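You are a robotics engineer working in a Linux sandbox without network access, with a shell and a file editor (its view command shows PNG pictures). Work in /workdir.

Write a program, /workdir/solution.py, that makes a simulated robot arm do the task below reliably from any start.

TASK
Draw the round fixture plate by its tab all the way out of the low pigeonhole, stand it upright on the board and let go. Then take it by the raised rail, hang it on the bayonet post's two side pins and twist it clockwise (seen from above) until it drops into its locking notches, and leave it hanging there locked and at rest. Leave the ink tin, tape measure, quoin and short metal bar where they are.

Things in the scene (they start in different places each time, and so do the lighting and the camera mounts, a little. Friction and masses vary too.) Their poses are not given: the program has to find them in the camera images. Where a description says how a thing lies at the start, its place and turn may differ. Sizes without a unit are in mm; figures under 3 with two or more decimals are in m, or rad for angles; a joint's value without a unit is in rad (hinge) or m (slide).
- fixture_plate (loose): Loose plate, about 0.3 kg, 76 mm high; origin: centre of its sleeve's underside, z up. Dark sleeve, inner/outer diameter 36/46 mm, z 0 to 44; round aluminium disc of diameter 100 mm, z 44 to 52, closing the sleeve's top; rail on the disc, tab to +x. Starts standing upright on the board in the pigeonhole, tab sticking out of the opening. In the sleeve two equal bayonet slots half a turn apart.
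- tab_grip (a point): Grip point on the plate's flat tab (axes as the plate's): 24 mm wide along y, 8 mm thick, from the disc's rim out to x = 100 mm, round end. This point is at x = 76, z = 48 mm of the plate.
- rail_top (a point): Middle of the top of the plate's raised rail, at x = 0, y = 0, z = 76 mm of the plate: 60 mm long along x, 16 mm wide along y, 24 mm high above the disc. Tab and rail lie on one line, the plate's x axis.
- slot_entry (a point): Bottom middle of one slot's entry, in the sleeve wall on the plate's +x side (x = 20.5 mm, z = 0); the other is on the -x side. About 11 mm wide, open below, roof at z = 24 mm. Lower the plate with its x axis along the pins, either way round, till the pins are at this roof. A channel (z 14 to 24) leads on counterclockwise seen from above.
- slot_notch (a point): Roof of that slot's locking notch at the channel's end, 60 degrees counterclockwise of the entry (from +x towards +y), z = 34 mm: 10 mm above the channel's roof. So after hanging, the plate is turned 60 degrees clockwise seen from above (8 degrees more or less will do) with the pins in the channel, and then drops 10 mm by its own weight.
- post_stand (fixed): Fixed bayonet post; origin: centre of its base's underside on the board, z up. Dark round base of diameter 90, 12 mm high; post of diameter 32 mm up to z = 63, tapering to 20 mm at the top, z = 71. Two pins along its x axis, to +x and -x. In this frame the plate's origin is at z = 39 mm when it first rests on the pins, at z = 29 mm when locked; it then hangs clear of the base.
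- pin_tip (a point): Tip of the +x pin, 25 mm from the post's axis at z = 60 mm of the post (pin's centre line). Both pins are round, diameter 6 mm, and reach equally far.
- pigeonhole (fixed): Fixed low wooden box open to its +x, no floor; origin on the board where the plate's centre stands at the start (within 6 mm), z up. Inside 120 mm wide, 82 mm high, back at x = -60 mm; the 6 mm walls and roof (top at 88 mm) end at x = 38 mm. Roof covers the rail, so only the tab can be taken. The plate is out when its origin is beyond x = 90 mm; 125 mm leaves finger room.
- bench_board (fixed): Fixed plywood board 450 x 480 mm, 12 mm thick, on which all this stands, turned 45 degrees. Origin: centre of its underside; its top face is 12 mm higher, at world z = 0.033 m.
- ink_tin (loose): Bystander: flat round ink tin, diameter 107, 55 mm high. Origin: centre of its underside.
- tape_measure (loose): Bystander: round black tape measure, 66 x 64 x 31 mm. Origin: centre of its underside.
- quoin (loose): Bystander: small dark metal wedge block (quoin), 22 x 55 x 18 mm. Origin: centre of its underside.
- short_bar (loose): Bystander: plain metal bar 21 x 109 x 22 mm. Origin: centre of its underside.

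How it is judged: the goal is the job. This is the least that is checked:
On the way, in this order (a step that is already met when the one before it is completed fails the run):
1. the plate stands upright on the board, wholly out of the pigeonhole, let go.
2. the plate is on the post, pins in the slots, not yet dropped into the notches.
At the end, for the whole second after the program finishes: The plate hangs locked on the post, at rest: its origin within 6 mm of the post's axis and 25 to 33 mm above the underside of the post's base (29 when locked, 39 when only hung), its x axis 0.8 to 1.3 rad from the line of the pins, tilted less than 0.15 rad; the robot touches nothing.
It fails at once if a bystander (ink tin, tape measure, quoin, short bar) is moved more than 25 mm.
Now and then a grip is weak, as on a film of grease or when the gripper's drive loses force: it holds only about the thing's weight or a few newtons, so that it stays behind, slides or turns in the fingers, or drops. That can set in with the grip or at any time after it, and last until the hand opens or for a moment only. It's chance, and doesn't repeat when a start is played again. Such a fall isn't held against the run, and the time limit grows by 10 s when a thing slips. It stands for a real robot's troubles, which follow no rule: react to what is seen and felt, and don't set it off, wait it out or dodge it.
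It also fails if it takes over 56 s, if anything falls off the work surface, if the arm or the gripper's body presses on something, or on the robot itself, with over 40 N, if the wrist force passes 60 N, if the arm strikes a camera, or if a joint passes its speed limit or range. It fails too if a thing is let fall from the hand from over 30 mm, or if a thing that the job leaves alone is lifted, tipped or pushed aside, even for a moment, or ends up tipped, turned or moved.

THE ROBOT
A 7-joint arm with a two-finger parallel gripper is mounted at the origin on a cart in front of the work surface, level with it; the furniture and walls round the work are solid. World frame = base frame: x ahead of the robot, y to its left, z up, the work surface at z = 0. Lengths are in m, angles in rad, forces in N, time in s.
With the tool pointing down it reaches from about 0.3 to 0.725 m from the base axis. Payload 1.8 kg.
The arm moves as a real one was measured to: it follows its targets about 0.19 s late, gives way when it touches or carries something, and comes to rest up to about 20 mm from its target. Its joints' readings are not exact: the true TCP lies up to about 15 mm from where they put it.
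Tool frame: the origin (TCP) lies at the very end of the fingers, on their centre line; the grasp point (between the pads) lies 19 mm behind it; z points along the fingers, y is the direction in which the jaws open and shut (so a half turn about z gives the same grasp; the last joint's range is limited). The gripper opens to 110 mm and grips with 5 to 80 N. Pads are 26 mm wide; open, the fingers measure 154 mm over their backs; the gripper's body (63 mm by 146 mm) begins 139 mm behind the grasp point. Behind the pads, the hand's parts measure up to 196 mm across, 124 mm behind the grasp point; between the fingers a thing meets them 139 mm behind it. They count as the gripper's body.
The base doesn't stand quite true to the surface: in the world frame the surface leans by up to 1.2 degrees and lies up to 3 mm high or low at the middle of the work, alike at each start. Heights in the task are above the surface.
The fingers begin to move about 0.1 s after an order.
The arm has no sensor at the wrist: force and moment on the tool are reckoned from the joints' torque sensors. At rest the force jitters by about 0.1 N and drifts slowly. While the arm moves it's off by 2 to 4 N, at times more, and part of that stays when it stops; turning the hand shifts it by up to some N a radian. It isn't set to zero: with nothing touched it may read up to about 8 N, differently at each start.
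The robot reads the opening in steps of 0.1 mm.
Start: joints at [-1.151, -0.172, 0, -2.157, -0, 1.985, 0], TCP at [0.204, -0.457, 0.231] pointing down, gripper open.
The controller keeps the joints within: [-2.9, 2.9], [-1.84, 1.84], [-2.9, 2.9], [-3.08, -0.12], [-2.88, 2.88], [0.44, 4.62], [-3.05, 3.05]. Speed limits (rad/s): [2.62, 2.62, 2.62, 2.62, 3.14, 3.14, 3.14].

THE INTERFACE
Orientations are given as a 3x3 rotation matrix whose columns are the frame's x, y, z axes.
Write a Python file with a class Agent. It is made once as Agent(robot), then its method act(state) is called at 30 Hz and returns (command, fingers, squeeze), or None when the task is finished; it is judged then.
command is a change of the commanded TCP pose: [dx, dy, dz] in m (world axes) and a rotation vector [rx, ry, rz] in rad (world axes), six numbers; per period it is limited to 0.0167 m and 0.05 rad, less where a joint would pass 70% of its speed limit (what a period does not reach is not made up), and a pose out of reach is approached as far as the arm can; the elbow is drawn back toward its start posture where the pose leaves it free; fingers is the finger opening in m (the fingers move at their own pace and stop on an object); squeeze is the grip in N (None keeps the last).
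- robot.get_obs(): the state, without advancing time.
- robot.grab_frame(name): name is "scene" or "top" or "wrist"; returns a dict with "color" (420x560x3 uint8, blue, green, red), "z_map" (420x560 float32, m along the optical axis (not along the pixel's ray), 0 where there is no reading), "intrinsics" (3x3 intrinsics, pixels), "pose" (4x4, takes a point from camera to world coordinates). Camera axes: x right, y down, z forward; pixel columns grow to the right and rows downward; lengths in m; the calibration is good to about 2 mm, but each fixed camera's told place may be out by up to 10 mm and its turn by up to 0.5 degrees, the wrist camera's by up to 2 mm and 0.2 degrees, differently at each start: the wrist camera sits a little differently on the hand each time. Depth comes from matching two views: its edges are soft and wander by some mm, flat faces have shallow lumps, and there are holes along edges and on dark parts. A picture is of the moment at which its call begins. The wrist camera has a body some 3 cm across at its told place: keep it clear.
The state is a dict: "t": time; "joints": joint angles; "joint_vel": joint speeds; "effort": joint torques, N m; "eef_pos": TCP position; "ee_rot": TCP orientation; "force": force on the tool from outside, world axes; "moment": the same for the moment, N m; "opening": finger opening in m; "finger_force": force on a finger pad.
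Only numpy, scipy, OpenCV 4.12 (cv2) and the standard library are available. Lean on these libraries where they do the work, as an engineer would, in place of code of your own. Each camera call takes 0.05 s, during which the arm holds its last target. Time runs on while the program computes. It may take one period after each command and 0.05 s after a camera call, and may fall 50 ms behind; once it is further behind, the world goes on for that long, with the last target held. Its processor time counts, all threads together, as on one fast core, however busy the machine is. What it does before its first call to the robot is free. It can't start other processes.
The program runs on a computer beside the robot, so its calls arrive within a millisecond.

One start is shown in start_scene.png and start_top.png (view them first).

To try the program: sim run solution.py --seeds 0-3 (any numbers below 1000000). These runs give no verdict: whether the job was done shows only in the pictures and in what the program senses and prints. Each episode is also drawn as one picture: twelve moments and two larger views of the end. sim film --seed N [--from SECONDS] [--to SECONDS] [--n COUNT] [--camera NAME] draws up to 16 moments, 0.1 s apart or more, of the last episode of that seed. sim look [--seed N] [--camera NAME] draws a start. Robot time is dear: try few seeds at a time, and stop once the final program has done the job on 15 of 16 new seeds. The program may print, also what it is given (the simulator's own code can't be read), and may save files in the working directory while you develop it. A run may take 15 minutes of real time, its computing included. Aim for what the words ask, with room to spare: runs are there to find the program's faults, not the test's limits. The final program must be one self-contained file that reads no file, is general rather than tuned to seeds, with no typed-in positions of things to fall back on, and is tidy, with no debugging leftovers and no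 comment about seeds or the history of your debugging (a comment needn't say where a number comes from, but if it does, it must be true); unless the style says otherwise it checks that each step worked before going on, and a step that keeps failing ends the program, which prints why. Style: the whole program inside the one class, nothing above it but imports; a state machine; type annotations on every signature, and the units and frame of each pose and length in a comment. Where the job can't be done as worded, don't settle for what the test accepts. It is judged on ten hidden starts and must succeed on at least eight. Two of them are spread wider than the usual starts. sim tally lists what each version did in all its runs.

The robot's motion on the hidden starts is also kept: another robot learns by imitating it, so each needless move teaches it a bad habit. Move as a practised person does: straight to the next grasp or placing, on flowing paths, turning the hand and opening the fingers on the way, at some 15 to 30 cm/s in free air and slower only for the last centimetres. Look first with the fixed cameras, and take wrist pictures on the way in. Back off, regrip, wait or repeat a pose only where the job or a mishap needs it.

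View /workdir/start_scene.png

View /workdir/start_top.png

```bash
cd /workdir; ls -la; sim --help; sim run --help; sim look --help; sim film --help; nproc; python3 -V; python3 -c "import matplotlib"
```

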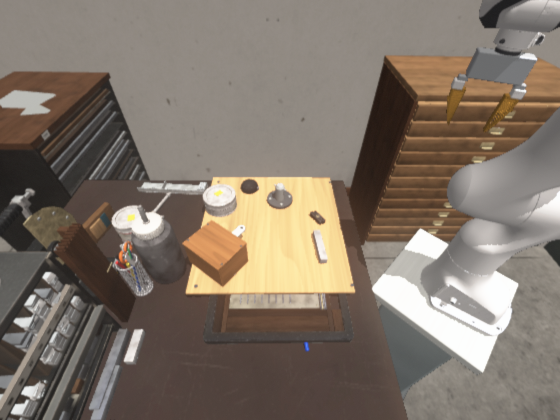

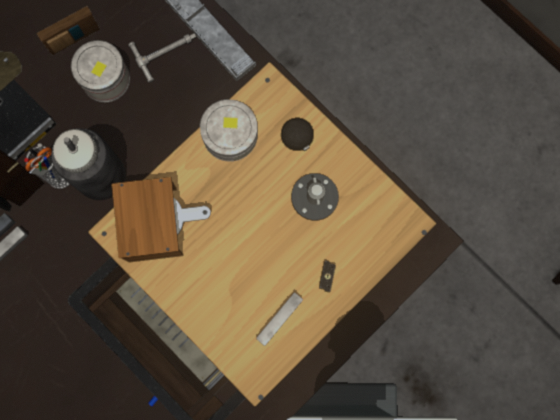

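```text
total 568
drwxr-xr-x  3 agent agent   4096 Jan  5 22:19 .
drwxr-xr-x 23 root  root    4096 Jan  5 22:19 ..
drwxr-xr-x  2 agent agent   4096 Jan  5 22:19 pics
-rw-r--r--  1 agent agent 285000 Jan  1  1970 start_scene.png
-rw-r--r--  1 agent agent 280988 Jan  1  1970 start_top.png
usage: sim [-h] {run,look,film,tally} ...

positional arguments:
  {run,look,film,tally}

options:
  -h, --help            show this help message and exit
usage: sim run [-h] [--seeds SEEDS] [--film] program

positional arguments:
  program

options:
  -h, --help     show this help message and exit
  --seeds SEEDS
  --film
usage: sim look [-h] [--seed SEED] [--camera CAMERA]

options:
  -h, --help       show this help message and exit
  --seed SEED
  --camera CAMERA
usage: sim film [-h] [--seed SEED] [--from START] [--to STOP] [--n N]
                [--camera CAMERA]

options:
  -h, --help       show this help message and exit
  --seed SEED
  --from START
  --to STOP
  --n N
  --camera CAMERA
4
Python 3.13.15
Traceback (most recent call last):
  File "<string>", line 1, in <module>
    import matplotlib
ModuleNotFoundError: No module named 'matplotlib'
```

```bash
cd /workdir; mkdir -p d; cat > grab.py <<'E'
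import numpy as np, pickle, time, os
class Agent:
    def __init__(s, robot): s.r=robot
    def act(s, st):
        fr={n:s.r.grab_frame(n) for n in ("scene","top","wrist")}
        fn='/workdir/d/g_%d.pkl'%int(abs(fr['top']['pose'][0,3])*1e7)
        pickle.dump((st,fr),open(fn,'wb'))
        print(fn)
        return None
E
time sim run grab.py --seeds 0-7; ls d pics
```

```text
seed 0: ran (1.45 s)
  peaks (forces smoothed over 0.04 s; joint_speed as a share of its limit): {'wrist_N': 0.07, 'joint_speed': 0.0}
  printed:
    /workdir/d/g_2706535.pkl
seed 1: ran (1.45 s)
  peaks (forces smoothed over 0.04 s; joint_speed as a share of its limit): {'wrist_N': 0.07, 'joint_speed': 0.0}
  printed:
    /workdir/d/g_2655608.pkl
seed 2: ran (1.45 s)
  peaks (forces smoothed over 0.04 s; joint_speed as a share of its limit): {'wrist_N': 0.07, 'joint_speed': 0.0}
  printed:
    /workdir/d/g_2550041.pkl
seed 3: ran (1.45 s)
  peaks (forces smoothed over 0.04 s; joint_speed as a share of its limit): {'wrist_N': 0.07, 'joint_speed': 0.0}
  printed:
    /workdir/d/g_2698480.pkl
seed 4: ran (1.45 s)
  peaks (forces smoothed over 0.04 s; joint_speed as a share of its limit): {'wrist_N': 0.07, 'joint_speed': 0.0}
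  printed:
    /workdir/d/g_2686232.pkl
seed 5: ran (1.45 s)
  peaks (forces smoothed over 0.04 s; joint_speed as a share of its limit): {'wrist_N': 0.07, 'joint_speed': 0.0}
  printed:
    /workdir/d/g_2439855.pkl
seed 6: ran (1.45 s)
  peaks (forces smoothed over 0.04 s; joint_speed as a share of its limit): {'wrist_N': 0.07, 'joint_speed': 0.0}
  printed:
    /workdir/d/g_2499599.pkl
seed 7: ran (1.45 s)
  peaks (forces smoothed over 0.04 s; joint_speed as a share of its limit): {'wrist_N': 0.07, 'joint_speed': 0.0}
  printed:
    /workdir/d/g_2658973.pkl
8 run
d:
g_2439855.pkl
g_2499599.pkl
g_2550041.pkl
g_2655608.pkl
g_2658973.pkl
g_2686232.pkl
g_2698480.pkl
g_2706535.pkl

pics:

real	0m9.514s
user	0m0.016s
sys	0m0.008s
```

```bash
cd /workdir; i=0; for n in 2706535 2655608 2550041 2698480 2686232 2439855 2499599 2658973; do mv d/g_$n.pkl d/s$i.pkl; i=$((i+1)); done
cat > v.py <<'E'
import pickle,numpy as np,cv2
np.set_printoptions(precision=4,suppress=True)
D=[pickle.load(open(f'd/s{i}.pkl','rb')) for i in range(8)]
st,fr=D[0]; print(st)
for n in fr: print(n,fr[n]['intrinsics'],fr[n]['pose'],sep='\n')
for st,fr in D[:3]:
    T=np.eye(4);T[:3,:3]=st['ee_rot'];T[:3,3]=st['eef_pos'];print(np.linalg.inv(T)@fr['wrist']['pose'])
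cv2.imwrite('a.png',np.vstack([np.hstack([D[i*3+j][1]['top']['color'] if i*3+j<8 else D[0][1]['wrist']['color'] for j in range(3)]) for i in range(3)]))
def hm(f):
    K=f['intrinsics'];z=f['z_map'];v,u=np.mgrid[:420,:560]
    P=np.stack([(u-K[0,2])/K[0,0]*z,(v-K[1,2])/K[1,1]*z,z],-1)@f['pose'][:3,:3].T+f['pose'][:3,3]
    im=cv2.applyColorMap(np.clip(P[...,2]/0.14*255,0,255).astype('u1'),cv2.COLORMAP_TURBO);im[z==0]=0
    return cv2.resize(im,None,fx=1.7,fy=1.7,interpolation=0)
cv2.imwrite('b.png',np.hstack([hm(D[0][1]['top']),hm(D[0][1]['scene'])]))
E
python3 v.py
```

View /workdir/a.png

View /workdir/b.png

```text
{'t': 0.0, 'joints': array([-1.151 , -0.1694,  0.    , -2.1569, -0.    ,  1.9852,  0.    ]), 'joint_vel': array([-0.0028, -0.0017, -0.0022, -0.0003,  0.0017,  0.004 ,  0.0009]), 'effort': array([ -1.3651, -28.2124,  -1.5832,  26.4788,   0.4604,   3.0353,
         0.0903]), 'eef_pos': array([ 0.2037, -0.4564,  0.2299]), 'ee_rot': array([[ 0.4076, -0.9132, -0.001 ],
       [-0.9132, -0.4076,  0.0021],
       [-0.0023,  0.    , -1.    ]]), 'force': array([ 1.4051,  1.1977, -1.9103]), 'moment': array([ 0.18  , -0.1446,  0.0407]), 'finger_force': 0.0, 'opening': 0.110531}
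scene
[[278.6794   0.     280.5629]
 [  0.     278.6794 209.8998]
 [  0.       0.       1.    ]]
[[-0.7437 -0.468   0.4774  0.0647]
 [-0.6676  0.5587 -0.4922  0.5911]
 [-0.0364 -0.6847 -0.7279  0.703 ]
 [ 0.      0.      0.      1.    ]]
top
[[747.9139   0.     273.4131]
 [  0.     747.9139 215.4214]
 [  0.       0.       1.    ]]
[[-0.0002 -0.9849  0.173   0.2707]
 [-0.9999  0.0023  0.0123  0.1973]
 [-0.0125 -0.173  -0.9848  1.3958]
 [ 0.      0.      0.      1.    ]]
wrist
[[350.9885   0.     281.2331]
 [  0.     350.9885 207.445 ]
 [  0.       0.       1.    ]]
[[-0.913  -0.3963 -0.0973  0.2457]
 [-0.4081  0.8874  0.2147 -0.5225]
 [ 0.0012  0.2357 -0.9718  0.4508]
 [ 0.      0.      0.      1.    ]]
[[ 0.0005 -0.9724 -0.2334  0.077 ]
 [ 1.      0.0002  0.0013 -0.0114]
 [-0.0012 -0.2334  0.9724 -0.2211]
 [ 0.      0.      0.      1.    ]]
[[ 0.0005 -0.9724 -0.2334  0.077 ]
 [ 1.      0.0002  0.0013 -0.0114]
 [-0.0012 -0.2334  0.9724 -0.2211]
 [ 0.      0.      0.      1.    ]]
[[ 0.0005 -0.9724 -0.2334  0.077 ]
 [ 1.      0.0002  0.0013 -0.0114]
 [-0.0012 -0.2334  0.9724 -0.2211]
 [ 0.      0.      0.      1.    ]]
```

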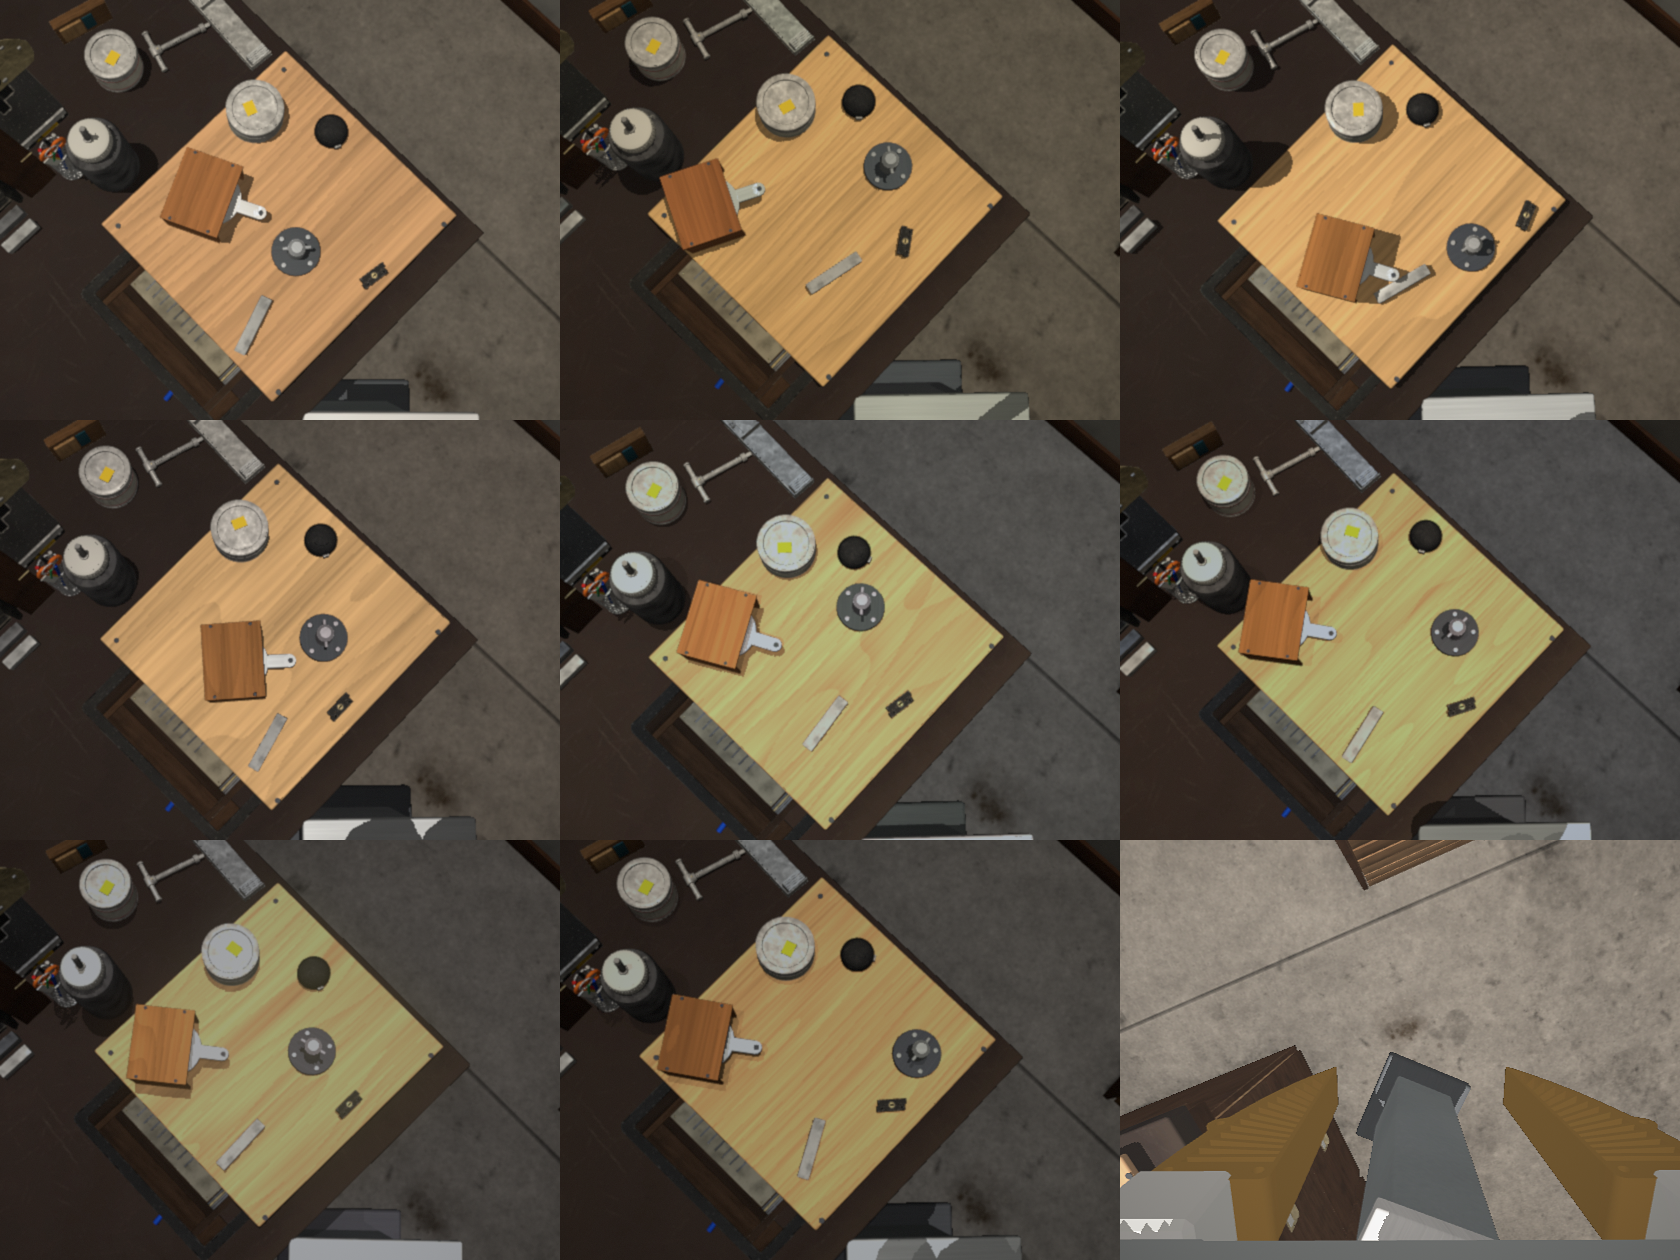

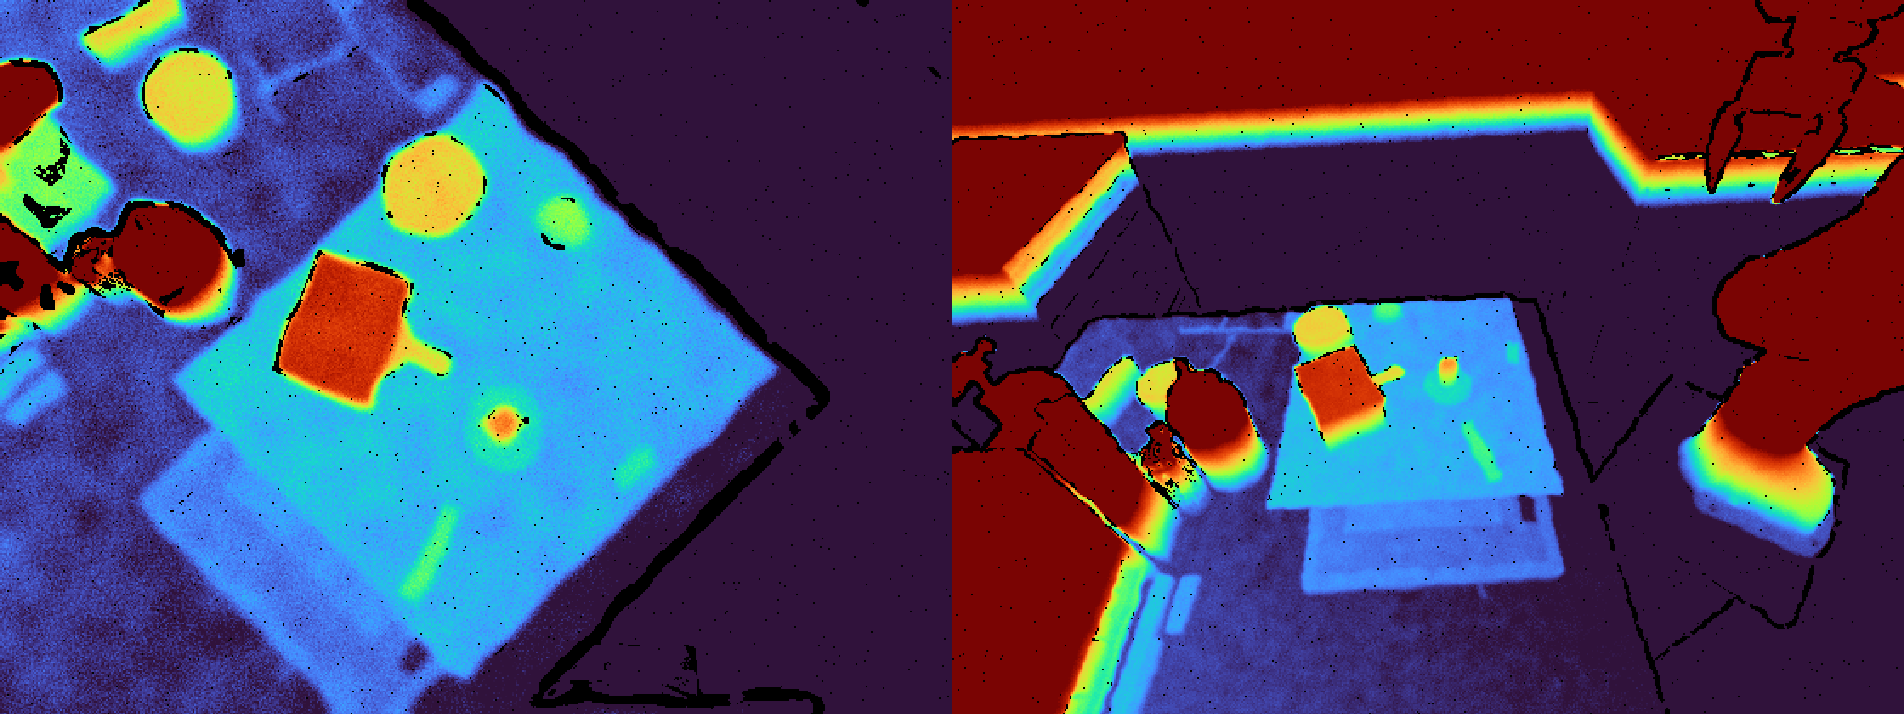

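```bash
cd /workdir; sim run grab.py --seeds 8-31 | awk '/^seed/{s=$2; sub(":","",s)} /pkl/{system("mv "$1" d/s"s".pkl")}'
cat > v.py <<'E'
import pickle,numpy as np,cv2
np.set_printoptions(precision=4,suppress=True)
def cloud(f):
    K=f['intrinsics'];z=f['z_map'];v,u=np.mgrid[:420,:560]
    return np.stack([(u-K[0,2])/K[0,0]*z,(v-K[1,2])/K[1,1]*z,z],-1)@f['pose'][:3,:3].T+f['pose'][:3,3]
ims=[]
for i in range(32):
    st,fr=pickle.load(open(f'd/s{i}.pkl','rb'))
    out=[]
    for n in ('top','scene'):
        P=cloud(fr[n]).reshape(-1,3); m=(np.hypot(P[:,0]-.5,P[:,1]-.2)<.2)&(abs(P[:,2]-.033)<.02);Q=P[m]
        A=np.c_[Q[:,:2]-[.5,.2],np.ones(len(Q))];k=np.ones(len(Q),bool)
        for t in (.008,.005,.003,.003): c=np.linalg.lstsq(A[k],Q[k,2])[0];k=abs(A@c-Q[:,2])<t
        out.append(c)
    print(i,*out)
    im=fr['top']['color'][30:400,80:470].copy();cv2.putText(im,str(i),(340,40),0,1,(255,255,255),2);ims.append(im)
cv2.imwrite('a.png',np.vstack([np.hstack(ims[8+i*6:14+i*6]) for i in range(4)]))
E
python3 v.py
```

View /workdir/a.png

```text
0 [0.0065 0.0147 0.0353] [0.006  0.0233 0.0319]
1 [0.0104 0.0191 0.0297] [0.0158 0.0212 0.0243]
2 [0.0105 0.0118 0.0421] [0.0117 0.0214 0.0213]
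3 [0.0042 0.0052 0.0324] [0.0144 0.0103 0.0335]
4 [0.0054 0.0113 0.0188] [0.0087 0.0125 0.036 ]
5 [0.0049 0.0062 0.0163] [0.0091 0.008  0.0325]
6 [0.0125 0.0072 0.0364] [0.0143 0.0159 0.0388]
7 [0.0204 0.0122 0.0324] [0.0095 0.0156 0.0245]
8 [0.0057 0.0114 0.0334] [0.017  0.0085 0.0334]
9 [0.0088 0.0082 0.0266] [0.014  0.0213 0.0296]
10 [0.0012 0.023  0.0304] [0.0136 0.0192 0.0356]
11 [0.0032 0.0182 0.0324] [0.0042 0.0097 0.0285]
12 [0.0117 0.0232 0.0277] [0.0143 0.0095 0.0333]
13 [0.0173 0.0135 0.0313] [0.0177 0.0127 0.0361]
14 [0.0084 0.0171 0.0356] [0.0117 0.0193 0.0263]
15 [0.0066 0.0122 0.0316] [0.0106 0.0196 0.0251]
16 [0.0124 0.0033 0.0398] [0.0131 0.021  0.0245]
17 [0.0116 0.0157 0.0206] [0.0114 0.0122 0.0342]
18 [0.0041 0.0105 0.0174] [0.0138 0.0167 0.0256]
19 [0.0139 0.0198 0.0282] [0.0073 0.0134 0.0264]
20 [0.0049 0.0066 0.0387] [0.0151 0.0138 0.0399]
21 [0.0109 0.0154 0.0476] [0.0156 0.0182 0.0388]
22 [0.0145 0.0174 0.0333] [0.0064 0.0139 0.0239]
23 [0.0117 0.015  0.0313] [0.0177 0.0204 0.0341]
24 [0.003  0.0197 0.0221] [0.0099 0.0102 0.0275]
25 [0.0035 0.0115 0.0269] [0.0133 0.0161 0.0268]
26 [0.0089 0.0095 0.0271] [0.0092 0.0177 0.0258]
27 [0.0105 0.0087 0.0296] [0.017  0.0135 0.0237]
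28 [0.0057 0.0162 0.0382] [0.0039 0.017  0.0236]
29 [0.0012 0.0127 0.0257] [0.0134 0.0138 0.0341]
30 [0.0074 0.0048 0.0228] [0.0126 0.008  0.0319]
31 [0.015  0.0128 0.0339] [0.0111 0.013  0.0388]
```

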